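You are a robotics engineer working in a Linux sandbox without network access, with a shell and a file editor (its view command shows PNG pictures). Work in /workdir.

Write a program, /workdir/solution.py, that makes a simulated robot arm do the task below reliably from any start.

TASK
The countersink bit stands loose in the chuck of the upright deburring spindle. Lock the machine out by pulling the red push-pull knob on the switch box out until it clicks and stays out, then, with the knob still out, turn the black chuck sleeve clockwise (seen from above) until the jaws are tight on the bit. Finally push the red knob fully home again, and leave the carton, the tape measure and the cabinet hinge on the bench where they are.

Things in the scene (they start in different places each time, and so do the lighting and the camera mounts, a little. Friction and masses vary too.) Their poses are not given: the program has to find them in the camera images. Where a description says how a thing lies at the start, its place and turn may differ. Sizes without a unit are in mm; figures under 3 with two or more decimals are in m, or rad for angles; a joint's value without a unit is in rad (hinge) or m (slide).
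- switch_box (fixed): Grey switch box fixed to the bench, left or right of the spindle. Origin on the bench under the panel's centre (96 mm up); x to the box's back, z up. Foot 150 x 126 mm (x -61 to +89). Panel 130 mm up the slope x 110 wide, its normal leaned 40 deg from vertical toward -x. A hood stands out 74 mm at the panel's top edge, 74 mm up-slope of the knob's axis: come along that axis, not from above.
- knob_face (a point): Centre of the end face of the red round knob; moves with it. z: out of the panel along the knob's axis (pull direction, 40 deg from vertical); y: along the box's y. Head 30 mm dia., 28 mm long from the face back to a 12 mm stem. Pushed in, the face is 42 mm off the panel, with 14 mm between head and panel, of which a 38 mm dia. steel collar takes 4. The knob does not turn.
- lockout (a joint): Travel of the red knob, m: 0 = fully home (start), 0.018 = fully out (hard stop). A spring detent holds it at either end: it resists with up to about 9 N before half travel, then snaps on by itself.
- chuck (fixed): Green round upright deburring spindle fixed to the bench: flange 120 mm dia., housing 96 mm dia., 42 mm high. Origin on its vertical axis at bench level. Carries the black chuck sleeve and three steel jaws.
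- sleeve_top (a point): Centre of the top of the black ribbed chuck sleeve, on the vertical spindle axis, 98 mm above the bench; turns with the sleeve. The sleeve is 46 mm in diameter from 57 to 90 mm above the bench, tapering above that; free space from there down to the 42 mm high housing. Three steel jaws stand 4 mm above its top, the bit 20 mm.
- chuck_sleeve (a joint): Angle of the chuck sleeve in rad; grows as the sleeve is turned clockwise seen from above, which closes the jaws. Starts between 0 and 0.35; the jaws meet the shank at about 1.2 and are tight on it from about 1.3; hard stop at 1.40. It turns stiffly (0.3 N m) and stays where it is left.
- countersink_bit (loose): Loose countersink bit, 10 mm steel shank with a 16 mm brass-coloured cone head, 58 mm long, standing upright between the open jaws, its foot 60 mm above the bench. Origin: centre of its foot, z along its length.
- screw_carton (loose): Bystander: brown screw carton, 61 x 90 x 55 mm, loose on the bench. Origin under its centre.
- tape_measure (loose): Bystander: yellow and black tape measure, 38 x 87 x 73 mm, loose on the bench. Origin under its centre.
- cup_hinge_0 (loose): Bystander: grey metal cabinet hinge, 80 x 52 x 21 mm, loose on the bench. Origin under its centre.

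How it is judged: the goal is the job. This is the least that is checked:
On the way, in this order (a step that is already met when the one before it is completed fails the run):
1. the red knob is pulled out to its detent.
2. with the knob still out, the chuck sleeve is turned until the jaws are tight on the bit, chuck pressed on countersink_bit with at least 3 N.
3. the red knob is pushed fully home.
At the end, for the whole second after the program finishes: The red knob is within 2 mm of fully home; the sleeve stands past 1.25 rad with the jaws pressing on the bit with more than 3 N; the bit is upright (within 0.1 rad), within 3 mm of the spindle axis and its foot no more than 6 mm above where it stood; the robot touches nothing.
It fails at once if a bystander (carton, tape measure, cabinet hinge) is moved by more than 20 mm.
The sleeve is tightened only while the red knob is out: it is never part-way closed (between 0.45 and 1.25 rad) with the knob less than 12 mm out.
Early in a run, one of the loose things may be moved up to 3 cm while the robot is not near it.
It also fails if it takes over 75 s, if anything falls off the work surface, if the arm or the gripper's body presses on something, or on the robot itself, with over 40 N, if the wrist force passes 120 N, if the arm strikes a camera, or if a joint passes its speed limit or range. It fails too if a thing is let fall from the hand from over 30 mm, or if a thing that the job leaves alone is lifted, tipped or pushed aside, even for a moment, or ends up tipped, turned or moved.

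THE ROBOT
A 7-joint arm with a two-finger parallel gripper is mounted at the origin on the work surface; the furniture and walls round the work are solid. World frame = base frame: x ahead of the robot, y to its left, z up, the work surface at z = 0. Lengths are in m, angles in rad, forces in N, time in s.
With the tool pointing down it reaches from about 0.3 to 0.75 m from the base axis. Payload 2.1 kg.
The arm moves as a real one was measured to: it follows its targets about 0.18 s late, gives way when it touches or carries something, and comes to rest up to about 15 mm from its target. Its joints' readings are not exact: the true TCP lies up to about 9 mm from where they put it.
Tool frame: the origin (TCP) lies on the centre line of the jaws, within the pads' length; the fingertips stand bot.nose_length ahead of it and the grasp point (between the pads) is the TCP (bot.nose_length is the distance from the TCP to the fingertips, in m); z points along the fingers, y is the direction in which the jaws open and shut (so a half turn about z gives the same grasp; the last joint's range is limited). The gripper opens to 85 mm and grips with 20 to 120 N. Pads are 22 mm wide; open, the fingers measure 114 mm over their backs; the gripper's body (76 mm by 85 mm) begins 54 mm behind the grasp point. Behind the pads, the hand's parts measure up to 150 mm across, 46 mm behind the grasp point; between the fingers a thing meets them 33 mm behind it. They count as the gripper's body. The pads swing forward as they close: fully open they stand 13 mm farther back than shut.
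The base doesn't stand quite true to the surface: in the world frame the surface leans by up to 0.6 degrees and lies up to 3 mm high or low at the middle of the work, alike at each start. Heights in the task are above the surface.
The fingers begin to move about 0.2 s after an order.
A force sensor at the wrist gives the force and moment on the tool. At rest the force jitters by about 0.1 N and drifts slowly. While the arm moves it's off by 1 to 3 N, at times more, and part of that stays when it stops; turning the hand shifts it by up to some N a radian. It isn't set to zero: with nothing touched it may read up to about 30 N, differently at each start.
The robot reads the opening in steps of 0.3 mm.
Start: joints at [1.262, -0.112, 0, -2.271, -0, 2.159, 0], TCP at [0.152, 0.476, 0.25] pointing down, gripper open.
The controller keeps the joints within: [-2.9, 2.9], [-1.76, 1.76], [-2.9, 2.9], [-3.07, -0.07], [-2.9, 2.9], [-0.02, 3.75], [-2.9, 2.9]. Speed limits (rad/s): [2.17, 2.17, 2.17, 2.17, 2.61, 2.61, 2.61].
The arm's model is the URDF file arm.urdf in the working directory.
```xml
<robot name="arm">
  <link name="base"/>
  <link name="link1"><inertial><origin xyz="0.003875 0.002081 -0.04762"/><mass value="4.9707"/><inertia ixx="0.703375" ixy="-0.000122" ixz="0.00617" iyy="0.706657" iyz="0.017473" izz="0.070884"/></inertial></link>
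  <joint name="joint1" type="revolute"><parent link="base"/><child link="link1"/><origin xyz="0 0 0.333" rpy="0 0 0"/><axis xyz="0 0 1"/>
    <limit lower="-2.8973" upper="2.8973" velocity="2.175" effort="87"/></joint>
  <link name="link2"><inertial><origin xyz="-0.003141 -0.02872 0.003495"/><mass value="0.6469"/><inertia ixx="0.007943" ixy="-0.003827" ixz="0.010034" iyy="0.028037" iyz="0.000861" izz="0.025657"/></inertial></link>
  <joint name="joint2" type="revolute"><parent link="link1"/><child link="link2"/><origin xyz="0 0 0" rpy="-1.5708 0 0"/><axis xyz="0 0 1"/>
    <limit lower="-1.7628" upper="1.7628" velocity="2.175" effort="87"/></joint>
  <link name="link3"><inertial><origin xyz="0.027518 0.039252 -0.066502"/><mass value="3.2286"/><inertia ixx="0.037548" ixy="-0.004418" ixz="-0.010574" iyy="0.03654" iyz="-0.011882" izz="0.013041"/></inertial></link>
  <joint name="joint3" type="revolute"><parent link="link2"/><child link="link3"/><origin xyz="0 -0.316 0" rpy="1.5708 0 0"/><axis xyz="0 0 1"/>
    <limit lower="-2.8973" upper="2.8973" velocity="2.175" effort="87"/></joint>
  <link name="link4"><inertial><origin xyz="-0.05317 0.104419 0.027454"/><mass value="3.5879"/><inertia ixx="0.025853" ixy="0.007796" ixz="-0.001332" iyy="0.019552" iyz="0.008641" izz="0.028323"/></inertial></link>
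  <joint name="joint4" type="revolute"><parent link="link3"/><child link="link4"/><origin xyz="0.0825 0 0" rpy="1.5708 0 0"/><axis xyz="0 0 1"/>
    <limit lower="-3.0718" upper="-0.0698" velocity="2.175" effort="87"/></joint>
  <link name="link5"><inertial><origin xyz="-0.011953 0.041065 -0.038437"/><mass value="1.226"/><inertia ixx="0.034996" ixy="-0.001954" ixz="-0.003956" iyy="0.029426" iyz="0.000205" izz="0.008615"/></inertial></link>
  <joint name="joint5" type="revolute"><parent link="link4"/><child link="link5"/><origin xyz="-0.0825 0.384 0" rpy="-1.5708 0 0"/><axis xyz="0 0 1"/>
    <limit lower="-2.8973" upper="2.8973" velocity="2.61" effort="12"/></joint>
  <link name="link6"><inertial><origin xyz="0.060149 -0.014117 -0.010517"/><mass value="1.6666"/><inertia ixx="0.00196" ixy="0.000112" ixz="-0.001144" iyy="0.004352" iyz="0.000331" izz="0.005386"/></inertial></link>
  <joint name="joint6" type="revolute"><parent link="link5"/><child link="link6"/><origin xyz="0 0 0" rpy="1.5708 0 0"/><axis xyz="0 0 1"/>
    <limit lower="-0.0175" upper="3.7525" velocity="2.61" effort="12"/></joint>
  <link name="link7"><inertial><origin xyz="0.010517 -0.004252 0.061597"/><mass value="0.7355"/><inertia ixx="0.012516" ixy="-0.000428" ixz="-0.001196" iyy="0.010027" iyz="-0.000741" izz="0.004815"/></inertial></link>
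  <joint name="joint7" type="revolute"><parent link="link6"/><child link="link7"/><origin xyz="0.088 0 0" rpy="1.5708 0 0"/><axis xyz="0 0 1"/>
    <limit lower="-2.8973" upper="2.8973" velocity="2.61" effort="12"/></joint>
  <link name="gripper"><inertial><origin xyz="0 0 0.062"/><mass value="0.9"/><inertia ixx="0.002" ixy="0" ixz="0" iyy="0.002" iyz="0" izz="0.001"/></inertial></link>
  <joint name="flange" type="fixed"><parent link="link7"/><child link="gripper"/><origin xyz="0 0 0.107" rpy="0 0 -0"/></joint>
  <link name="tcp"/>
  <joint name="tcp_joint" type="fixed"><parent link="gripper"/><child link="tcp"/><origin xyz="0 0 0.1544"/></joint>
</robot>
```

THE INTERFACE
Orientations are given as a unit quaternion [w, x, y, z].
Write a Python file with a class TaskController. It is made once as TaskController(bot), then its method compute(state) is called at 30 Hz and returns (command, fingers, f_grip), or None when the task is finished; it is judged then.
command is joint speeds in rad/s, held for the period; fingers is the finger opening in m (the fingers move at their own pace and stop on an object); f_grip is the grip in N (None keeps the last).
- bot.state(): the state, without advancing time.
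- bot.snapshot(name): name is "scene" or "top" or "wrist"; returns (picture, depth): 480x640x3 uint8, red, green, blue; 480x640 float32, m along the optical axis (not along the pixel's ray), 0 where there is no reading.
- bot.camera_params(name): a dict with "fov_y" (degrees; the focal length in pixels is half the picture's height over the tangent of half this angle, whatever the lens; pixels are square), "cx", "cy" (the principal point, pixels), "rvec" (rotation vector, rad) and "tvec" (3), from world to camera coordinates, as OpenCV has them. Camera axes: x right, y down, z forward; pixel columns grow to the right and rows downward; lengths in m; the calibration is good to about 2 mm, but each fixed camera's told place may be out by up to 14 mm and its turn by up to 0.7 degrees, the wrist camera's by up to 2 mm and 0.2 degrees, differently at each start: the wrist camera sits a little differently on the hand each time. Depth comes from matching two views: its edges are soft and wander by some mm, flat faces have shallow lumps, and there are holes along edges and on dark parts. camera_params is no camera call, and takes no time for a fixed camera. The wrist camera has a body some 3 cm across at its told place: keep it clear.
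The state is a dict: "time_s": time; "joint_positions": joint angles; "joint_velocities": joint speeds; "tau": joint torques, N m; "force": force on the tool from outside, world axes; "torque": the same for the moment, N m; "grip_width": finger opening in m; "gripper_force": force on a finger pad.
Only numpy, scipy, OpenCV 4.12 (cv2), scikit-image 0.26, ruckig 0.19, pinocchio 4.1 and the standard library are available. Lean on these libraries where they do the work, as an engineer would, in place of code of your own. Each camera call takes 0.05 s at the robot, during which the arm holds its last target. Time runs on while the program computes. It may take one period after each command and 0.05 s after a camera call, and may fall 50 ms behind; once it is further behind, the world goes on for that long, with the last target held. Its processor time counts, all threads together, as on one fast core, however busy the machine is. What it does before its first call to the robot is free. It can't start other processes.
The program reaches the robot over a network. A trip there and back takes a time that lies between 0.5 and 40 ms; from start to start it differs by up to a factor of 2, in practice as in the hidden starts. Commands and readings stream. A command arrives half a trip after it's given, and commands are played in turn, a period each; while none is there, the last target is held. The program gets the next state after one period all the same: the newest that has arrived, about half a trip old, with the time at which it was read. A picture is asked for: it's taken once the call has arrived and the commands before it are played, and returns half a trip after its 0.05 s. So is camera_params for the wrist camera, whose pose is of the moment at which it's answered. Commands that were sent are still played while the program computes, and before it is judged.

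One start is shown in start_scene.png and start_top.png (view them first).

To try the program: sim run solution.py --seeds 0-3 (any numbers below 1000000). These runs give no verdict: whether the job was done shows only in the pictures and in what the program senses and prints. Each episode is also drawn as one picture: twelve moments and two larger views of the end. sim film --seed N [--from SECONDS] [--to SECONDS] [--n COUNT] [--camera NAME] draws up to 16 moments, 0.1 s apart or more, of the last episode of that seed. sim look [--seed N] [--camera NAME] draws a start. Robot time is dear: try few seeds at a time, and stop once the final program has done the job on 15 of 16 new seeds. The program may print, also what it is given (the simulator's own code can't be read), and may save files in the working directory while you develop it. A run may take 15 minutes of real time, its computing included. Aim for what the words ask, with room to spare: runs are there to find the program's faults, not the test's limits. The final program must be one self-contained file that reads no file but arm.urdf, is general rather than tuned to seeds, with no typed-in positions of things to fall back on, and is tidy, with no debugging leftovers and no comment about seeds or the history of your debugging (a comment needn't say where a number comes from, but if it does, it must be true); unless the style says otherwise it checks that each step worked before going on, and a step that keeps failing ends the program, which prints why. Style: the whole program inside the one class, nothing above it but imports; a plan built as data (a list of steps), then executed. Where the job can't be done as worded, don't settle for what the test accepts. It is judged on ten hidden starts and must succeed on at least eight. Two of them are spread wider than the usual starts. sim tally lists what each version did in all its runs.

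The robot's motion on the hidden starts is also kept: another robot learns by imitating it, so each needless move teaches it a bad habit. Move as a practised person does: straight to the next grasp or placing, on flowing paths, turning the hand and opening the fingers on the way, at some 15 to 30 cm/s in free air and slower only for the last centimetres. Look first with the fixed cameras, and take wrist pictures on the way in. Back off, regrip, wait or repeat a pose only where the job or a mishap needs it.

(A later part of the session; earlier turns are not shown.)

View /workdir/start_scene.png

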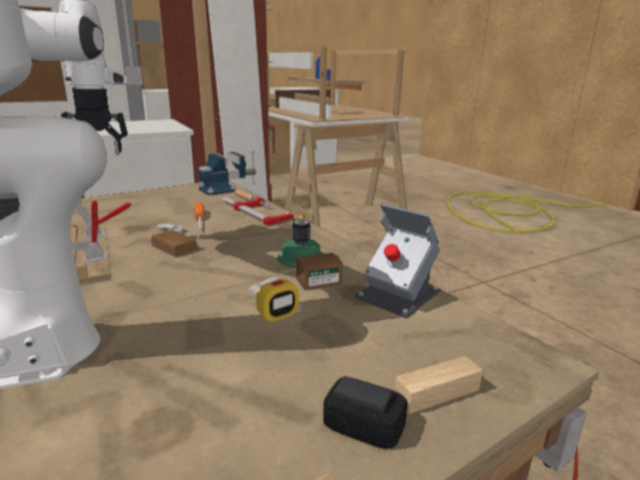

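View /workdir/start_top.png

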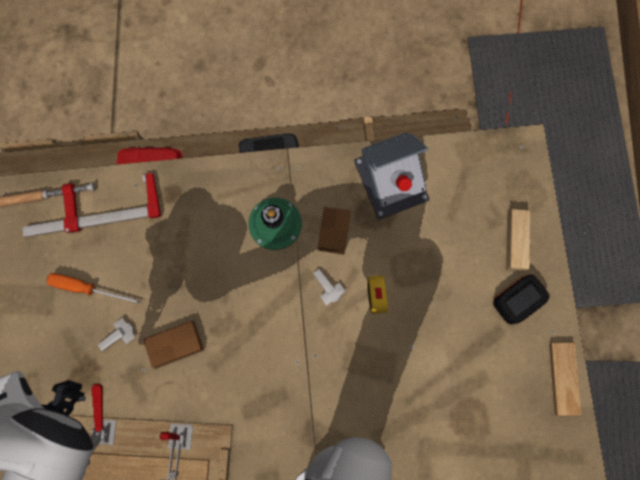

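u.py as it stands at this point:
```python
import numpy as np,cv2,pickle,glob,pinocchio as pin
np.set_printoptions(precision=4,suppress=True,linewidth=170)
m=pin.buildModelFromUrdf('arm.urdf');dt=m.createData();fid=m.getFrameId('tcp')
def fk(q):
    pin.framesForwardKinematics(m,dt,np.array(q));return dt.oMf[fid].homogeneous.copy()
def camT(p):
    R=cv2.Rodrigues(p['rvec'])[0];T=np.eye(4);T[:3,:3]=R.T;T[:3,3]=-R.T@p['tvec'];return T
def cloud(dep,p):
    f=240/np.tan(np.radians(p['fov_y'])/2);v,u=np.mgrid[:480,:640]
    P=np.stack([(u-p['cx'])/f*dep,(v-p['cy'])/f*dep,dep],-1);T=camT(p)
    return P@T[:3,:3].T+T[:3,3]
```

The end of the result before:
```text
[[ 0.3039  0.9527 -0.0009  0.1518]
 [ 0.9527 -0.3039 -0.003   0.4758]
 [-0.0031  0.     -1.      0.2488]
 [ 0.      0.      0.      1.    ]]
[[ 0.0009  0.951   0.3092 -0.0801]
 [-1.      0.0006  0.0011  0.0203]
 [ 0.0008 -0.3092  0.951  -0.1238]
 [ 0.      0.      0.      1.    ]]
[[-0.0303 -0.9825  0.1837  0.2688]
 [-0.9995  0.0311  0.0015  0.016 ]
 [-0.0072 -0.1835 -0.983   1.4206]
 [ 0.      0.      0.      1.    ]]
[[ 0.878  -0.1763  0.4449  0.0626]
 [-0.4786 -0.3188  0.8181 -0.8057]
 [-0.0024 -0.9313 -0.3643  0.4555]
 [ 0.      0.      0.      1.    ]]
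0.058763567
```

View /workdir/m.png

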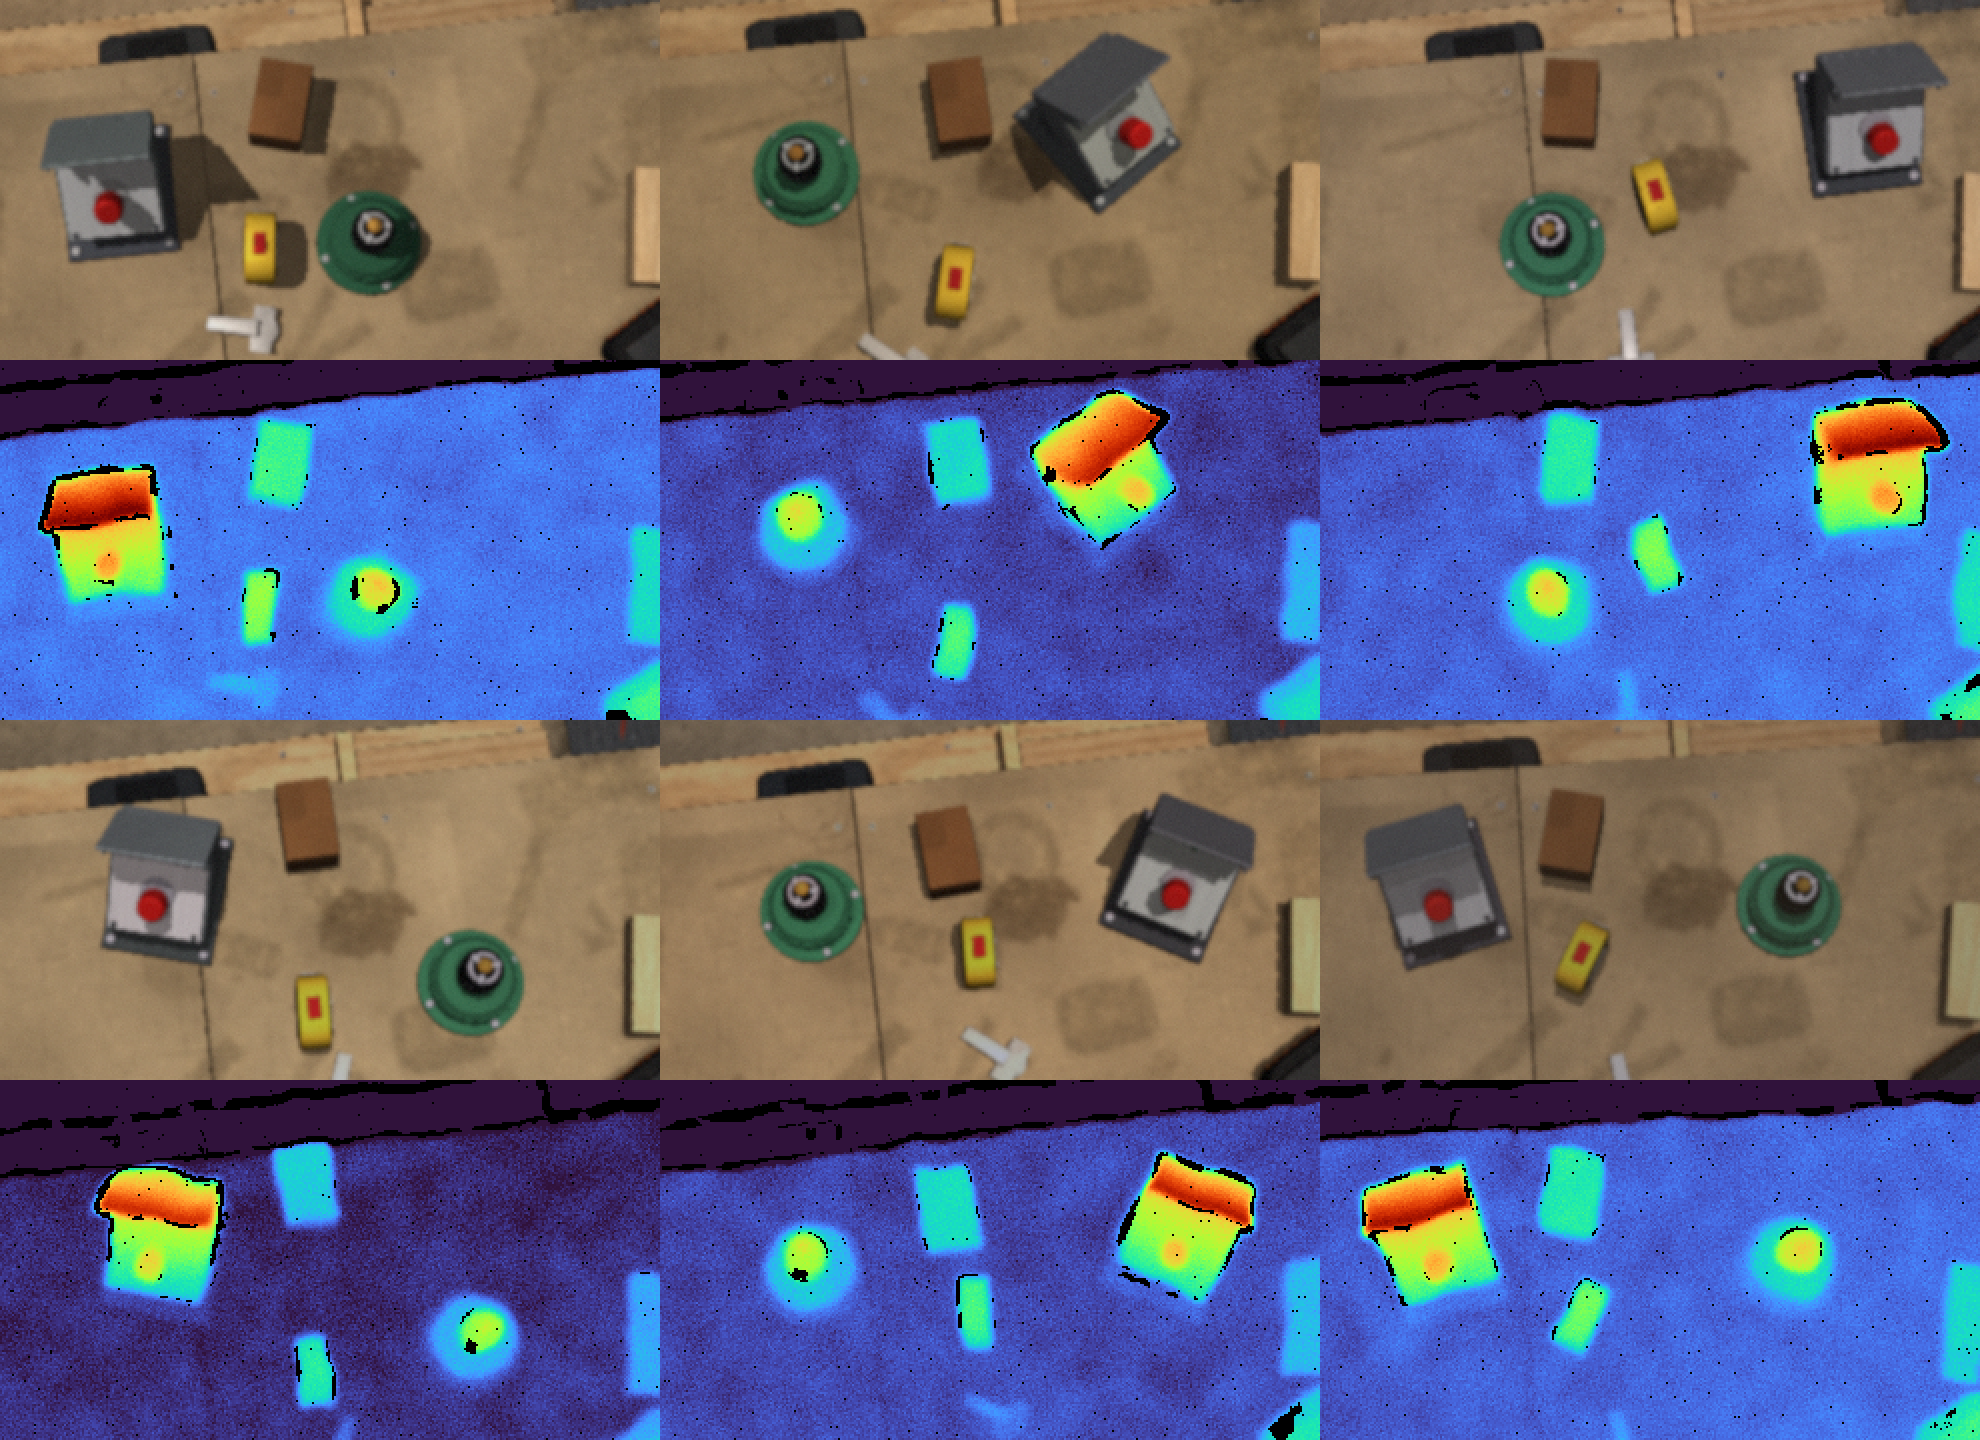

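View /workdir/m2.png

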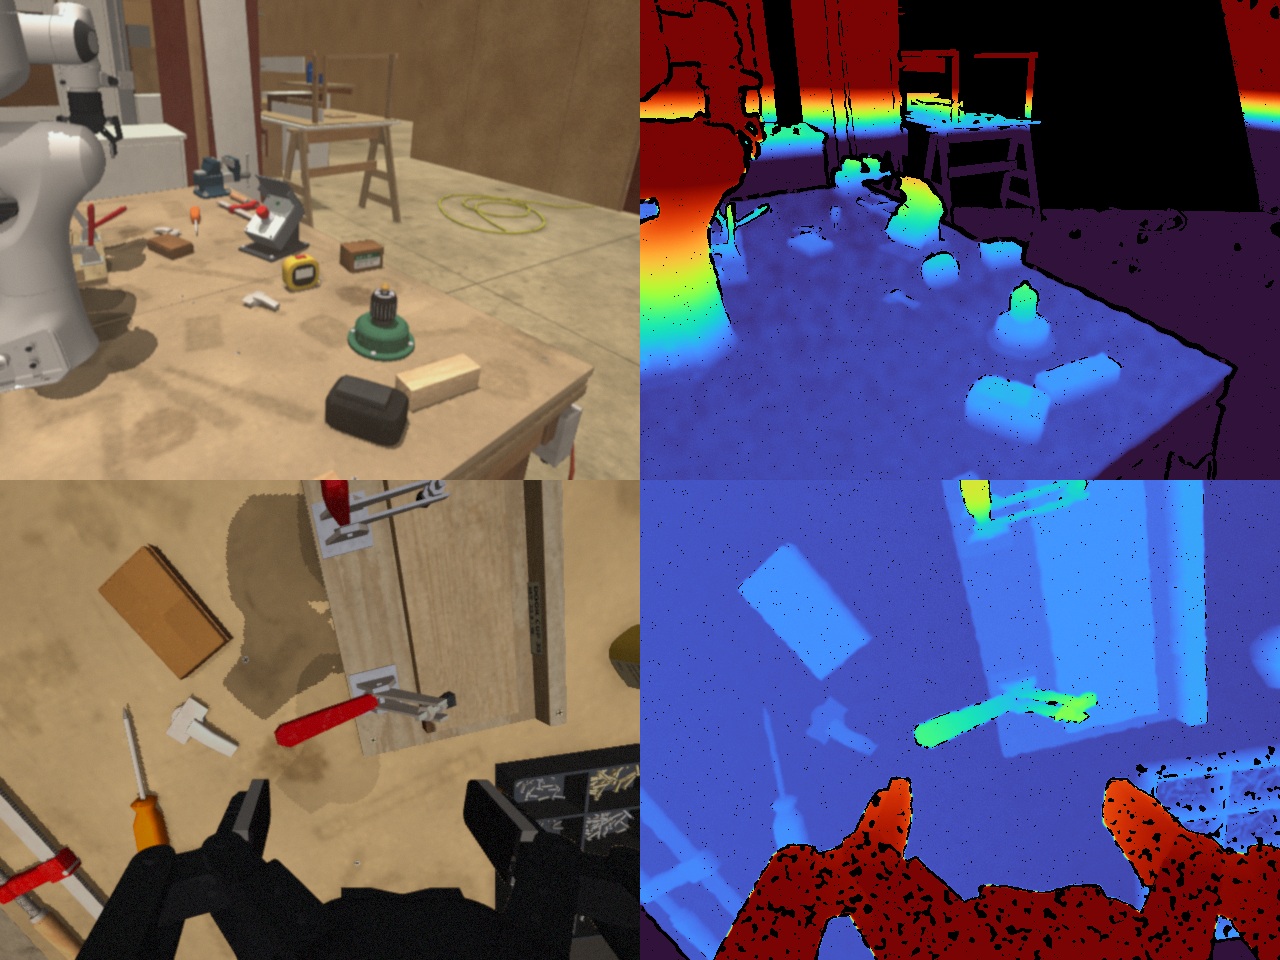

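```bash
cd /workdir; cat > exp1.py <<'E'
import numpy as np, cv2, pinocchio as pin, pickle
from scipy.interpolate import BSpline
from scipy.spatial.transform import Rotation
class TaskController:
    DT=1/30
    def __init__(s,bot):
        s.bot=bot; s.model=pin.buildModelFromUrdf('arm.urdf'); s.data=s.model.createData(); s.tcp=s.model.getFrameId('tcp')
        s.log=[]; s.pics=[]; s.gen=s.run(); s.fingers=0.085
    def compute(s,state):
        s.state=state
        v=next(s.gen,None)
        if v is None:
            pickle.dump((s.log,s.pics,s.found),open(f'd/e{int(s.found[0][1]*1000)}.pkl','wb')); return None
        s.log.append((state,s.q.copy(),v)); return v,s.fingers,None
    def fk(s,q):
        pin.framesForwardKinematics(s.model,s.data,q); M=s.data.oMf[s.tcp]; return M.translation.copy(),M.rotation.copy()
    def ik(s,p,R,q):
        for _ in range(2):
            p0,R0=s.fk(q); J=pin.computeFrameJacobian(s.model,s.data,q,s.tcp,pin.LOCAL_WORLD_ALIGNED)
            e=np.r_[p-p0,pin.log3(R@R0.T)]
            Ji=J.T@np.linalg.inv(J@J.T+1e-5*np.eye(6)); n=np.zeros(7); n[2]=-0.05*q[2]
            q=q+Ji@(e-J@n)+n
        return q
    def survey(s,im,dep,par):
        f=240/np.tan(np.radians(par['fov_y'])/2); v,u=np.mgrid[:480,:640]
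        R=cv2.Rodrigues(par['rvec'])[0]
        P=(np.stack([(u-par['cx'])/f*dep,(v-par['cy'])/f*dep,dep],-1)-par['tvec'])@R
        r=np.hypot(P[...,0],P[...,1]); ok=(dep>0)&(r>.28)&(r<.9)&(P[...,0]>.2)
        B=P[ok&(abs(P[...,2])<.035)][::20]; A=np.c_[B[:,:2],np.ones(len(B))]; k=np.ones(len(B),bool)
        for tol in (.015,.008,.005):
            c=np.linalg.lstsq(A[k],B[k,2],rcond=None)[0]; k=abs(A@c-B[:,2])<tol
        P[...,2]-=P[...,:2]@c[:2]+c[2]
        h,sa,va=cv2.split(cv2.cvtColor(im,cv2.COLOR_RGB2HSV))
        red=((h<7)|(h>170))&(sa>140)&ok&(P[...,2]>.095)&(P[...,2]<.16)
        n,lab,st,_=cv2.connectedComponentsWithStats(red.astype('u1'))
        i=1+np.argmax(st[1:,4]); knob=P[lab==i].mean(0)
        hood=P[ok&(P[...,2]>.16)&(np.linalg.norm(P[...,:2]-knob[:2],axis=-1)<.14)]
        d=hood.mean(0)-knob; yaw=np.arctan2(d[1],d[0])
        g=(h>50)&(h<95)&(sa>70)&ok&(P[...,2]<.06)
        n,lab,st,_=cv2.connectedComponentsWithStats(g.astype('u1'))
        i=1+np.argmax(st[1:,4]); c=P[lab==i].mean(0)
        sp=P[ok&(P[...,2]>.075)&(np.linalg.norm(P[...,:2]-c[:2],axis=-1)<.045)].mean(0)
        return knob,yaw,sp
    def go(s,p,R):
        q=s.ik(p,R,s.q); v=(q-s.q)/s.DT; s.q=q; return v
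    def pic(s,tag):
        t0=s.bot.state(); im,dep=s.bot.snapshot('wrist'); t1=s.bot.state()
        par=s.bot.camera_params('wrist'); t2=s.bot.state()
        s.pics.append((tag,im,dep,par,t0,t1,t2))
    def move(s,G,RG,leave,tag,shots):
        p0,R0=s.fk(s.q); z=RG[:,2]
        C=np.array([p0,p0-R0[:,2]*leave*.5,p0-R0[:,2]*leave,G-z*.1,G-z*.05,G]) if leave else np.array([p0,p0*.8+.2*(G-z*.1),p0*.5+.5*(G-z*.1),G-z*.1,G-z*.05,G])
        pts=BSpline([0,0,0,0,1/3,2/3,1,1,1,1],C,3)(np.linspace(0,1,400)); L=np.r_[0,np.cumsum(np.linalg.norm(np.diff(pts,axis=0),axis=1))]
        d=v=0; w=pin.log3(RG@R0.T); shots=list(shots)
        while d<L[-1]:
            v=min(v+.6*s.DT,.25,np.sqrt(2*.3*(L[-1]-d))+.005); d=min(d+v*s.DT,L[-1])
            a=np.clip(d/(L[-1]-.04),0,1); a=a*a*(3-2*a)
            yield s.go(np.array([np.interp(d,L,pts[:,i]) for i in range(3)]),pin.exp3(a*w)@R0)
            if shots and L[-1]-d<shots[0]: shots.pop(0); s.pic(tag)
        for _ in range(30): yield np.zeros(7)
        s.pic(tag+'rest')
    def run(s):
        s.q=np.array(s.state['joint_positions'])
        s.found=knob,yaw,sp=s.survey(*s.bot.snapshot('top'),s.bot.camera_params('top')); print(s.found)
        R=Rotation.from_euler('ZYX',[yaw,-np.radians(40),np.pi]).as_matrix()
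        yield from s.move(knob-R[:,2]*.05,R,0,'knob',[.12,.06,.02])
        R=Rotation.from_euler('ZYX',[yaw+.62,0,np.pi]).as_matrix()
        yield from s.move(np.r_[sp[:2],.15],R,.05,'sp',[.12,.06,.02])
E
python3 -c "
from u import *
from exp1 import *
c=TaskController(None)
for f in sorted(glob.glob('d/s*')):
    print(c.survey(*pickle.load(open(f,'rb'))['top']))
" && sim run exp1.py --seeds 1-2
```

```text
(array([0.5343, 0.1988, 0.1164]), np.float64(0.026961962221843043), array([ 0.5046, -0.0834,  0.096 ]))
(array([ 0.5734, -0.1838,  0.1186]), np.float64(0.7265520072750327), array([0.5592, 0.1682, 0.0972]))
(array([ 0.5882, -0.2889,  0.1193]), np.float64(0.17221643607795298), array([0.4963, 0.0656, 0.0957]))
(array([0.5648, 0.1407, 0.118 ]), np.float64(-0.22472164216008153), array([ 0.4878, -0.2022,  0.0952]))
(array([ 0.5531, -0.24  ,  0.1169]), np.float64(-0.3821075553246228), array([0.5756, 0.155 , 0.0938]))
(array([0.5315, 0.1765, 0.1186]), np.float64(0.39345701160442037), array([ 0.5623, -0.2083,  0.0953]))
(array([ 0.4392, -0.1035,  0.1175]), np.float64(-0.306893026347954), array([0.5761, 0.1769, 0.0955]))
(array([0.4929, 0.219 , 0.1179]), np.float64(0.33371786794681213), array([ 0.5036, -0.2548,  0.0937]))
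seed 1: ran (10.62 s, 0.05 s of it while the program computed)
  peaks (forces smoothed over 0.04 s; joint_speed as a share of its limit): {'wrist_N': 8.3, 'joint_speed': 0.44}
  printed:
    (array([ 0.57344895, -0.18382219,  0.11855653]), np.float64(0.7265520072750327), array([0.55915493, 0.16815699, 0.09722195]))
seed 2: ran (8.76 s, 0.05 s of it while the program computed)
  peaks (forces smoothed over 0.04 s; joint_speed as a share of its limit): {'wrist_N': 2.46, 'joint_speed': 1.0}
  printed:
    (array([0.53431169, 0.1987836 , 0.11636072]), np.float64(0.026961962221843043), array([ 0.50460222, -0.08344824,  0.09596959]))
seed 1 drawn, picture: /workdir/pics/film_10_1.png
seed 2 drawn, picture: /workdir/pics/film_10_2.png
2 run
```

View /workdir/pics/film_10_2.png

```bash
cd /workdir; ls d/e*; python3 -c "
from u import *
rows=[]
for f in sorted(glob.glob('d/e*')):
    log,pics,found=pickle.load(open(f,'rb'))
    print(f)
    for s,q,v in log[::5]:
        T=fk(s['joint_positions']);Tq=fk(q)
        print('%.3f'%s['time_s'],q.round(2),(q-s['joint_positions']).round(3),((Tq-T)[:3,3]*1e3).round(1),s['force'].round(1),abs(v).max().round(2))
    for p in pics: print(p[0],[t['time_s'] for t in p[4:]])
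    rows.append(np.hstack([p[1][...,::-1] for p in pics[:4:3]]+[p[1][...,::-1] for p in pics[7:]]))
cv2.imwrite('m.png',np.vstack(rows))
"
```

View /workdir/m.png

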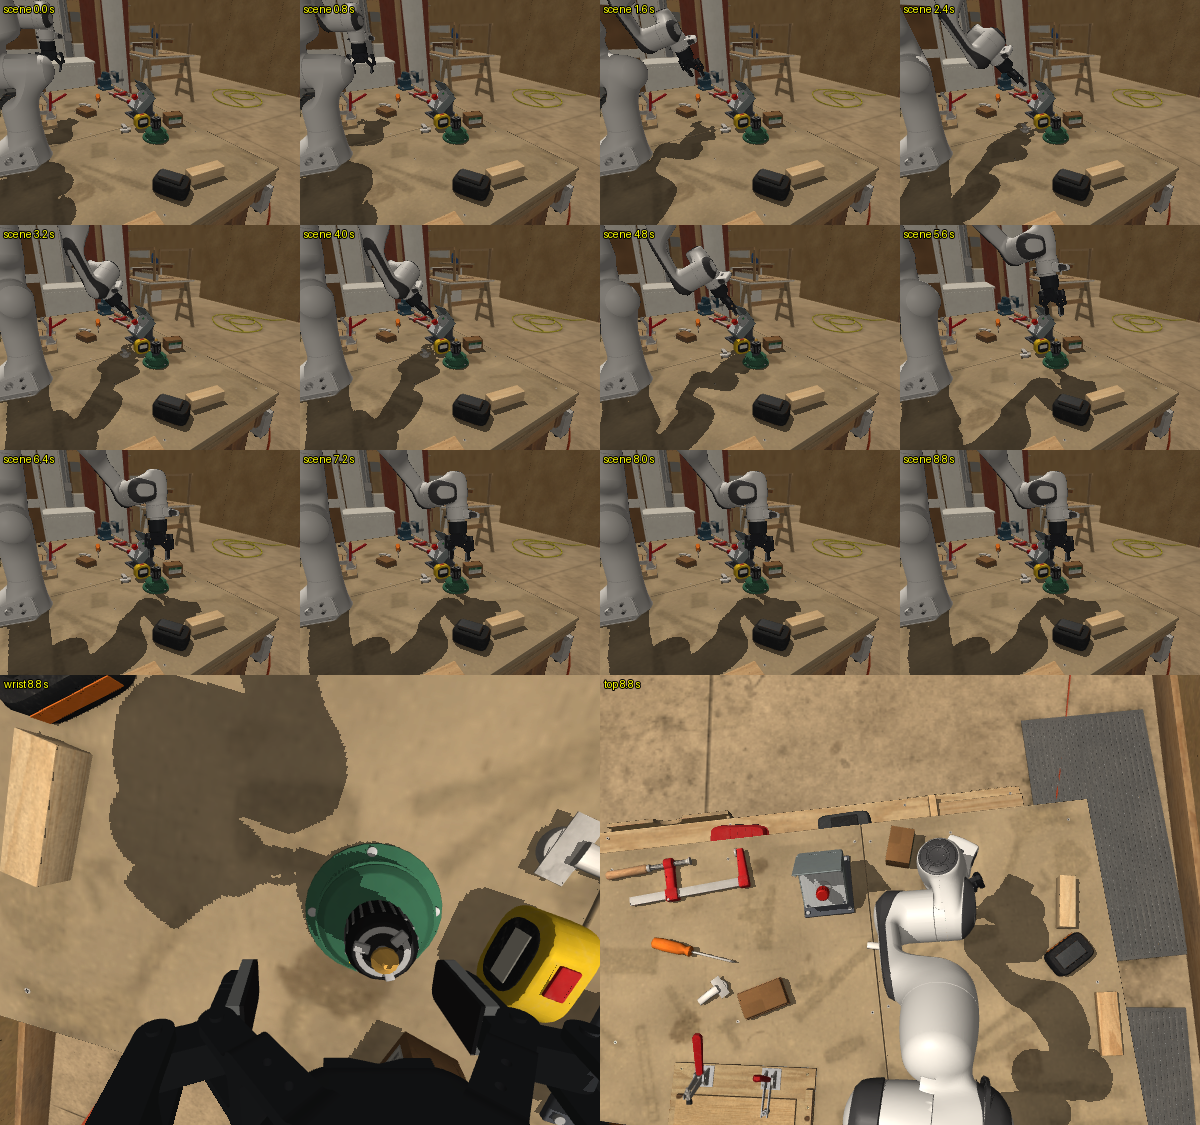

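```text
d/e-183.pkl
d/e198.pkl
d/e-183.pkl
0.000 [ 1.26 -0.11 -0.   -2.27 -0.    2.16 -0.  ] [-0.    -0.001 -0.    -0.002 -0.     0.    -0.001] [ 0.3 -0.6 -0. ] [  1.9 -12.2  -5.6] 0.05
0.283 [ 1.25 -0.14 -0.01 -2.31 -0.    2.16 -0.02] [-0.01  -0.03  -0.01  -0.034 -0.002  0.005 -0.018] [  6.1 -12.6  -0.2] [  2.  -12.2  -5.5] 0.29
0.450 [ 1.23 -0.2  -0.03 -2.38 -0.01  2.18 -0.05] [-0.034 -0.094 -0.025 -0.101 -0.009  0.018 -0.053] [ 17.7 -37.    1.3] [  0.9 -11.2  -5.2] 0.53
0.617 [ 1.19 -0.3  -0.05 -2.48 -0.02  2.2  -0.1 ] [-0.06  -0.167 -0.037 -0.168 -0.024  0.039 -0.083] [ 26.3 -59.1   5.1] [ 0.3 -9.9 -6.5] 0.59
0.783 [ 1.13 -0.39 -0.08 -2.57 -0.04  2.22 -0.14] [-0.076 -0.199 -0.037 -0.191 -0.037  0.053 -0.083] [ 24.5 -65.6   5.4] [  2.1 -11.4  -7.2] 0.58
0.950 [ 1.07 -0.49 -0.11 -2.67 -0.07  2.25 -0.19] [-0.089 -0.203 -0.034 -0.188 -0.042  0.059 -0.082] [ 20.7 -64.2   3.1] [  2.4 -12.   -5.6] 0.59
1.117 [ 0.99 -0.59 -0.13 -2.75 -0.09  2.28 -0.25] [-0.106 -0.199 -0.037 -0.175 -0.042  0.061 -0.09 ] [ 20.  -62.1   1.6] [  0.4 -13.   -6.2] 0.57
1.283 [ 0.9  -0.68 -0.17 -2.83 -0.11  2.31 -0.31] [-0.125 -0.193 -0.044 -0.159 -0.04   0.059 -0.105] [ 20.2 -60.6   1.4] [  2.2 -11.6  -5.1] 0.56
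1.450 [ 0.8  -0.76 -0.21 -2.89 -0.12  2.34 -0.4 ] [-0.141 -0.18  -0.053 -0.14  -0.034  0.059 -0.124] [ 20.1 -59.1   1.5] [  3.5 -11.3  -6.6] 0.62
1.617 [ 0.7  -0.82 -0.25 -2.94 -0.12  2.37 -0.49] [-0.155 -0.156 -0.064 -0.117 -0.024  0.06  -0.145] [ 20.2 -57.6   1.5] [ -0.4 -10.5  -8. ] 0.66
1.783 [ 0.59 -0.86 -0.31 -2.97 -0.12  2.4  -0.61] [-0.16  -0.117 -0.075 -0.089 -0.008  0.065 -0.167] [ 20.8 -56.1   1.4] [ -0.5 -12.2  -5.1] 0.72
1.950 [ 0.48 -0.87 -0.37 -2.99 -0.09  2.45 -0.74] [-0.155 -0.066 -0.085 -0.056  0.018  0.07  -0.189] [ 21.5 -54.5   1.2] [  2.6 -12.1  -7.2] 0.8
2.117 [ 0.4  -0.84 -0.43 -2.98 -0.04  2.49 -0.88] [-0.135 -0.01  -0.091 -0.02   0.067  0.072 -0.214] [ 22.3 -51.9   1.4] [ -0.4 -12.6  -7.1] 0.87
2.283 [ 0.33 -0.79 -0.5  -2.95  0.04  2.53 -1.03] [-0.104  0.047 -0.094  0.019  0.111  0.069 -0.233] [ 24.7 -51.7   0.7] [  1.8 -13.   -5.1] 0.92
2.450 [ 0.29 -0.71 -0.56 -2.9   0.14  2.56 -1.18] [-0.065  0.115 -0.095  0.069  0.149  0.058 -0.246] [ 29.9 -55.1  -2.4] [ -0.4 -15.5  -6.1] 0.97
2.617 [ 0.27 -0.62 -0.62 -2.83  0.27  2.56 -1.35] [-0.028  0.171 -0.092  0.123  0.188  0.027 -0.258] [ 35.7 -59.8  -3. ] [  0.3 -13.3  -5. ] 1.02
2.783 [ 0.26 -0.52 -0.68 -2.74  0.42  2.55 -1.52] [-0.011  0.21  -0.081  0.161  0.224 -0.013 -0.269] [ 37.8 -63.1  -4.9] [ -1.  -13.4  -4.8] 1.06
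2.950 [ 0.23 -0.38 -0.7  -2.64  0.6   2.49 -1.7 ] [-0.032  0.248 -0.048  0.193  0.253 -0.073 -0.275] [ 37.9 -64.1  -7.1] [ -3.4 -14.8  -7.1] 1.09
3.117 [ 0.14 -0.22 -0.68 -2.51  0.77  2.39 -1.86] [-0.105  0.29   0.021  0.224  0.256 -0.152 -0.256] [ 37.9 -62.2  -8.6] [ -0.2 -14.9  -7.5] 1.0
3.283 [-0.01 -0.06 -0.59 -2.39  0.9   2.29 -1.97] [-0.196  0.31   0.113  0.243  0.21  -0.177 -0.196] [ 42.1 -59.5 -13.3] [ -0.7 -13.2  -9.2] 0.95
3.558 [-0.16  0.08 -0.47 -2.27  0.98  2.24 -2.03] [-0.192  0.225  0.159  0.183  0.124 -0.097 -0.101] [ 40.4 -32.8 -20.8] [ -2.7 -14.3  -9.1] 0.78
3.833 [-0.25  0.16 -0.35 -2.23  1.04  2.26 -2.06] [-0.118  0.132  0.137  0.093  0.074 -0.009 -0.057] [ 29.4  -3.8 -27. ] [ -1.2 -14.7  -8.6] 0.68
4.000 [-0.32  0.2  -0.25 -2.21  1.07  2.3  -2.08] [-0.117  0.1    0.156  0.062  0.067  0.031 -0.051] [ 27.1   5.7 -26.3] [ -2.1 -14.3  -8.9] 0.49
4.275 [-0.36  0.22 -0.19 -2.21  1.09  2.32 -2.09] [-0.082  0.043  0.101  0.034  0.036  0.034 -0.035] [16.3 -1.6 -9.1] [ -0.4 -13.8  -8.5] 0.34
4.442 [-0.38  0.23 -0.17 -2.21  1.09  2.33 -2.09] [-0.057  0.028  0.064  0.028  0.023  0.02  -0.029] [11.6 -4.7 -3.3] [ -1.5 -14.3  -7.8] 0.0
4.608 [-0.38  0.23 -0.17 -2.21  1.09  2.33 -2.09] [-0.027  0.018  0.024  0.024  0.02   0.008 -0.028] [ 9.  -6.9  0.9] [ -1.  -13.9  -8. ] 0.0
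4.775 [-0.38  0.23 -0.17 -2.21  1.09  2.33 -2.09] [-0.02   0.017  0.018  0.022  0.02   0.008 -0.028] [ 8.6 -6.5  1.1] [ -1.5 -14.   -7.8] 0.0
4.942 [-0.38  0.23 -0.17 -2.21  1.09  2.33 -2.09] [-0.018  0.017  0.017  0.021  0.02   0.008 -0.028] [ 8.3 -5.9  0.7] [ -1.4 -14.1  -7.8] 0.0
5.108 [-0.38  0.23 -0.17 -2.21  1.09  2.33 -2.09] [-0.018  0.017  0.017  0.021  0.02   0.008 -0.028] [ 8.3 -6.   0.7] [ -1.4 -14.1  -7.8] 0.0
5.275 [-0.38  0.23 -0.17 -2.21  1.09  2.33 -2.09] [-0.018  0.017  0.017  0.021  0.02   0.008 -0.028] [ 8.2 -6.   0.7] [ -1.3 -13.9  -7.7] 0.0
5.550 [-0.4   0.22 -0.15 -2.21  1.07  2.33 -2.08] [-0.043  0.008  0.037  0.018  0.008  0.006 -0.021] [ 6.3 -7.7  3.7] [ -1.4 -13.9  -7.7] 0.25
5.717 [-0.44  0.17 -0.13 -2.23  1.02  2.31 -2.05] [-0.072 -0.039  0.048 -0.    -0.042 -0.012  0.009] [ -3.6 -11.8  19.9] [ -1.8 -13.6  -8.5] 0.44
5.883 [-0.43  0.09 -0.08 -2.29  0.97  2.34 -1.99] [-0.028 -0.118  0.073 -0.063 -0.088  0.022  0.075] [-7.1 24.4 33.6] [ -1.9 -13.9  -9.7] 0.46
6.050 [-0.39  0.03 -0.02 -2.33  0.88  2.39 -1.89] [ 0.035 -0.139  0.097 -0.098 -0.128  0.072  0.15 ] [-4.9 60.9 27.4] [ -1.1 -17.9  -6.7] 0.62
6.217 [-0.34 -0.01  0.02 -2.35  0.76  2.43 -1.78] [ 0.073 -0.111  0.086 -0.08  -0.18   0.084  0.191] [-4.  65.  17.5] [ -1.5 -13.   -5.2] 0.86
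6.383 [-0.28 -0.04  0.07 -2.35  0.6   2.44 -1.63] [ 0.082 -0.072  0.073 -0.039 -0.221  0.033  0.209] [-4.  64.9 12.4] [ -2.  -19.3  -6.3] 1.02
6.550 [-0.22 -0.04  0.1  -2.32  0.42  2.42 -1.49] [ 0.095 -0.031  0.063  0.005 -0.246 -0.006  0.226] [-0.9 65.8  8.4] [ -1.1 -12.3  -5.1] 1.03
6.717 [-0.14 -0.02  0.13 -2.27  0.26  2.37 -1.35] [ 0.097  0.005  0.042  0.058 -0.24  -0.057  0.211] [ 3.1 55.9 10.7] [ -1.6 -16.5  -5. ] 0.9
6.883 [-0.06  0.02  0.14 -2.2   0.14  2.3  -1.24] [ 0.105  0.046  0.024  0.112 -0.205 -0.111  0.182] [ 7.  53.5 10.7] [  2.1 -12.9  -7.4] 0.69
7.050 [ 0.03  0.07  0.15 -2.12  0.04  2.23 -1.14] [ 0.116  0.093  0.01   0.148 -0.159 -0.119  0.152] [12.4 54.3  3. ] [  2.6 -12.2  -6.4] 0.53
7.325 [ 0.11  0.14  0.14 -2.05 -0.01  2.2  -1.07] [ 0.082  0.101 -0.008  0.119 -0.085 -0.07   0.094] [12.7 34.3 -9.6] [  1.1 -12.1  -5.1] 0.47
7.600 [ 0.17  0.2   0.12 -2.04 -0.03  2.24 -1.04] [ 0.056  0.081 -0.028  0.057 -0.039 -0.002  0.051] [ 10.1  13.8 -21.3] [  2.  -11.   -5.9] 0.34
7.767 [ 0.2   0.23  0.09 -2.06 -0.03  2.29 -1.03] [ 0.049  0.072 -0.049  0.018 -0.025  0.051  0.029] [ 11.2  -0.3 -29.5] [  2.3 -12.2  -4.1] 0.28
8.042 [ 0.22  0.25  0.07 -2.07 -0.03  2.32 -1.04] [ 0.037  0.035 -0.037  0.007 -0.019  0.039  0.024] [  7.8  -0.9 -14.7] [  1.5 -11.5  -6.9] 0.15
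8.208 [ 0.23  0.26  0.06 -2.07 -0.02  2.33 -1.04] [ 0.035  0.021 -0.034  0.004 -0.015  0.028  0.022] [ 5.6 -0.3 -8.4] [  2.5 -11.1  -6.7] 0.0
8.375 [ 0.23  0.26  0.06 -2.07 -0.02  2.33 -1.04] [ 0.019  0.005 -0.018  0.004 -0.015  0.013  0.022] [ 4.5 -0.7 -0.4] [  2.3 -12.1  -5. ] 0.0
8.542 [ 0.23  0.26  0.06 -2.07 -0.02  2.33 -1.04] [ 0.014  0.001 -0.013  0.004 -0.015  0.01   0.022] [ 4.6 -0.9  1.7] [  2.2 -11.7  -5.6] 0.0
8.708 [ 0.23  0.26  0.06 -2.07 -0.02  2.33 -1.04] [ 0.013  0.001 -0.013  0.004 -0.015  0.009  0.022] [ 4.4 -0.8  1.6] [  2.2 -12.   -5.6] 0.0
8.875 [ 0.23  0.26  0.06 -2.07 -0.02  2.33 -1.04] [ 0.013  0.001 -0.013  0.004 -0.015  0.009  0.022] [ 4.3 -0.7  1.6] [  2.2 -11.9  -5.6] 0.0
9.042 [ 0.23  0.26  0.06 -2.07 -0.02  2.33 -1.04] [ 0.013  0.001 -0.013  0.004 -0.015  0.009  0.022] [ 4.3 -0.7  1.6] [  2.1 -11.9  -5.6] 0.0
knob [3.2833, 3.3667, 3.3917]
knob [3.625, 3.7083, 3.7333]
knob [4.0, 4.0833, 4.1083]
knobrest [5.375, 5.45, 5.4833]
sp [7.0833, 7.1583, 7.1917]
sp [7.4583, 7.5417, 7.5667]
sp [7.8, 7.8833, 7.9083]
sprest [9.2083, 9.2917, 9.3167]
d/e198.pkl
0.000 [ 1.26 -0.11 -0.   -2.27 -0.    2.16 -0.  ] [-0.001 -0.001 -0.001 -0.001 -0.     0.    -0.001] [ 0.5 -0.5 -0. ] [ -0.5  -4.7 -18.5] 0.03
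0.283 [ 1.25 -0.13 -0.01 -2.29 -0.    2.17 -0.02] [-0.013 -0.018 -0.012 -0.023 -0.003  0.006 -0.019] [10.  -9.8 -0.6] [ -0.5  -4.7 -18.6] 0.2
0.450 [ 1.22 -0.17 -0.03 -2.35 -0.02  2.19 -0.03] [-0.043 -0.063 -0.028 -0.076 -0.02   0.033 -0.032] [ 29.2 -28.8  -0.7] [ -0.9  -4.7 -18.9] 0.43
0.617 [ 1.16 -0.24 -0.05 -2.44 -0.06  2.26  0.  ] [-0.079 -0.124 -0.03  -0.146 -0.059  0.09   0.009] [ 44.1 -47.3   2. ] [ -2.   -3.  -18.9] 0.56
0.783 [ 1.09 -0.31 -0.05 -2.53 -0.12  2.34  0.09] [-0.103 -0.158 -0.011 -0.184 -0.092  0.133  0.099] [ 42.1 -54.1   3.5] [ -1.5  -5.2 -17.4] 0.64
0.950 [ 1.   -0.38 -0.04 -2.63 -0.2   2.45  0.22] [-0.125 -0.158  0.016 -0.191 -0.125  0.161  0.2  ] [ 36.1 -53.    2.7] [ -0.3  -5.2 -18.1] 0.88
1.117 [ 0.88 -0.43 -0.01 -2.71 -0.3   2.56  0.39] [-0.161 -0.135  0.045 -0.177 -0.152  0.176  0.261] [ 34.3 -50.8   1.4] [  0.   -5.2 -17.4] 1.06
1.283 [ 0.74 -0.45  0.03 -2.78 -0.43  2.68  0.58] [-0.206 -0.099  0.079 -0.147 -0.179  0.18   0.303] [ 34.4 -48.6   0.9] [ -0.9  -8.2 -18.6] 1.21
1.450 [ 0.58 -0.45  0.09 -2.82 -0.58  2.79  0.79] [-0.248 -0.053  0.105 -0.103 -0.214  0.175  0.336] [ 35.7 -46.3  -0.1] [ -0.9  -5.  -20.9] 1.33
1.617 [ 0.38 -0.42  0.17 -2.82 -0.77  2.9   1.03] [-0.291 -0.     0.13  -0.048 -0.265  0.165  0.368] [ 38.  -43.5  -2.5] [ -0.5  -5.6 -19.8] 1.5
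1.783 [ 0.16 -0.35  0.26 -2.78 -1.04  2.99  1.32] [-0.329  0.07   0.155  0.03  -0.358  0.146  0.425] [ 41.8 -38.   -9.6] [ -1.7  -5.4 -20. ] 1.92
2.067 [ 0.02 -0.23  0.32 -2.67 -1.42  3.01  1.69] [-0.197  0.167  0.096  0.142 -0.451  0.045  0.466] [ 40.3 -11.7 -20.3] [ -1.5  -6.5 -19.7] 2.23
2.350 [ 0.06 -0.1   0.26 -2.58 -1.67  2.98  1.91] [ 0.011  0.177 -0.03   0.136 -0.201 -0.016  0.197] [ 32.5   7.3 -24.3] [ -2.1  -5.8 -19. ] 1.04
2.517 [ 0.11 -0.01  0.2  -2.52 -1.79  2.96  2.01] [ 0.076  0.174 -0.083  0.135 -0.205 -0.034  0.193] [ 33.2   6.  -27.2] [ -2.6  -5.6 -18. ] 0.54
2.800 [ 0.15  0.03  0.15 -2.48 -1.84  2.95  2.06] [ 0.075  0.093 -0.07   0.079 -0.101 -0.023  0.102] [ 20.6   5.7 -13.9] [ -2.9  -5.8 -20.3] 0.24
2.967 [ 0.17  0.04  0.14 -2.48 -1.85  2.95  2.07] [ 0.054  0.056 -0.048  0.052 -0.056 -0.015  0.062] [14.4  4.7 -6.9] [ -2.2  -6.2 -18.4] 0.0
3.133 [ 0.17  0.04  0.14 -2.48 -1.85  2.95  2.07] [ 0.024  0.025 -0.018  0.029 -0.03  -0.01   0.037] [ 9.3  3.4 -0.5] [ -2.   -5.7 -18.7] 0.0
3.300 [ 0.17  0.04  0.14 -2.48 -1.85  2.95  2.07] [ 0.018  0.015 -0.012  0.022 -0.028 -0.01   0.036] [7.5 2.6 1.3] [ -2.2  -6.1 -18.7] 0.0
3.467 [ 0.17  0.04  0.14 -2.48 -1.85  2.95  2.07] [ 0.017  0.015 -0.012  0.021 -0.028 -0.01   0.036] [7.2 2.5 1. ] [ -2.3  -5.8 -18.7] 0.0
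3.633 [ 0.17  0.04  0.14 -2.48 -1.85  2.95  2.07] [ 0.017  0.015 -0.012  0.021 -0.028 -0.01   0.036] [7.2 2.5 1. ] [ -2.2  -5.9 -18.6] 0.0
3.800 [ 0.17  0.04  0.14 -2.48 -1.85  2.95  2.07] [ 0.017  0.015 -0.012  0.021 -0.028 -0.01   0.036] [7.2 2.5 1. ] [ -2.2  -5.9 -18.5] 0.0
4.075 [ 0.19  0.03  0.12 -2.49 -1.84  2.95  2.06] [ 0.037  0.001 -0.031  0.011 -0.01  -0.007  0.02 ] [4.6 2.4 4. ] [ -2.2  -5.9 -18.6] 0.27
4.242 [ 0.21 -0.05  0.09 -2.54 -1.72  2.97  1.93] [ 0.051 -0.072 -0.054 -0.046  0.105  0.013 -0.107] [-7.6 -0.6 19.5] [ -2.2  -6.  -18.6] 1.23
4.408 [ 0.19 -0.14  0.02 -2.64 -1.43  3.05  1.52] [ 0.003 -0.161 -0.1   -0.136  0.366  0.09  -0.491] [-15.4 -31.1  35.6] [ -2.9  -5.4 -19.9] 3.6
4.575 [ 0.37 -0.22 -0.22 -2.74 -0.77  3.04  0.72] [ 0.173 -0.187 -0.292 -0.191  0.807  0.037 -1.049] [ -9.8 -63.2  33.1] [ -3.   -2.7 -19.1] 4.63
4.742 [ 0.57 -0.29 -0.44 -2.71 -0.38  2.86  0.17] [ 0.309 -0.163 -0.372 -0.063  0.792 -0.187 -1.192] [ -5.2 -65.5  25.1] [ -1.4  -7.  -17.4] 2.62
4.908 [ 0.57 -0.28 -0.5  -2.61 -0.19  2.64 -0.18] [ 0.107 -0.07  -0.183  0.087  0.575 -0.307 -1.119] [ -3.3 -61.8  16.7] [ -2.   -6.9 -19. ] 1.86
5.075 [ 0.48 -0.22 -0.49 -2.48 -0.09  2.45 -0.44] [-0.063  0.053 -0.032  0.176  0.43  -0.305 -0.979] [  3.5 -52.7  12.4] [ -2.   -5.4 -20.7] 1.39
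5.242 [ 0.36 -0.14 -0.44 -2.36 -0.04  2.31 -0.64] [-0.154  0.138  0.055  0.204  0.35  -0.245 -0.863] [ 10.4 -41.    5.2] [ -1.3  -5.2 -19.3] 1.03
5.517 [ 0.24 -0.05 -0.38 -2.3  -0.02  2.26 -0.77] [-0.159  0.15   0.096  0.129  0.302 -0.095 -0.717] [ 11.4  -7.8 -18.9] [ -3.7  -6.1 -17.2] 0.7
5.792 [ 0.14  0.01 -0.3  -2.31  0.    2.32 -0.81] [-0.103  0.101  0.087  0.04   0.288  0.018 -0.597] [ 10.7  24.6 -30.9] [ -0.9  -6.  -18.9] 0.49
5.958 [ 0.07  0.05 -0.24 -2.33  0.02  2.37 -0.82] [-0.118  0.084  0.116  0.008  0.288  0.068 -0.574] [ 11.2  32.3 -34.7] [ -2.9  -5.4 -18.7] 0.37
6.233 [ 0.02  0.07 -0.18 -2.34  0.02  2.41 -0.82] [-0.09   0.037  0.085 -0.001  0.274  0.046 -0.562] [  7.3  28.8 -18.2] [ -1.7  -5.8 -18.6] 0.29
6.400 [ 0.    0.07 -0.17 -2.34  0.02  2.41 -0.82] [-0.064  0.018  0.058 -0.002  0.269  0.028 -0.557] [  5.1  27.4 -10.3] [ -2.1  -5.8 -18.7] 0.0
6.567 [ 0.    0.07 -0.17 -2.34  0.02  2.41 -0.82] [-0.028  0.002  0.023 -0.001  0.269  0.014 -0.557] [ 4.4 27.4 -3.4] [ -1.1  -5.6 -18.9] 0.0
6.733 [ 0.    0.07 -0.17 -2.34  0.02  2.41 -0.82] [-0.021  0.     0.016 -0.001  0.269  0.012 -0.556] [ 4.4 27.3 -2.3] [ -1.4  -5.4 -18.5] 0.0
6.900 [ 0.    0.07 -0.17 -2.34  0.02  2.41 -0.82] [-0.021  0.     0.015 -0.001  0.269  0.012 -0.556] [ 4.3 27.  -2.3] [ -1.6  -5.5 -18.1] 0.0
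7.067 [ 0.    0.07 -0.17 -2.34  0.02  2.41 -0.82] [-0.021 -0.     0.015 -0.001  0.269  0.012 -0.556] [ 4.2 26.9 -2.3] [ -1.6  -5.5 -18.1] 0.0
7.233 [ 0.    0.07 -0.17 -2.34  0.02  2.41 -0.82] [-0.02  -0.     0.015 -0.001  0.269  0.012 -0.556] [ 4.2 26.9 -2.3] [ -1.7  -5.5 -18.1] 0.0
knob [1.7833, 1.8667, 1.9]
knob [2.1667, 2.25, 2.2833]
knob [2.5167, 2.6, 2.6333]
knobrest [3.9, 3.975, 4.0083]
sp [5.2417, 5.3167, 5.35]
sp [5.6167, 5.6917, 5.725]
sp [5.9583, 6.0417, 6.0667]
sprest [7.3333, 7.4167, 7.4417]
```

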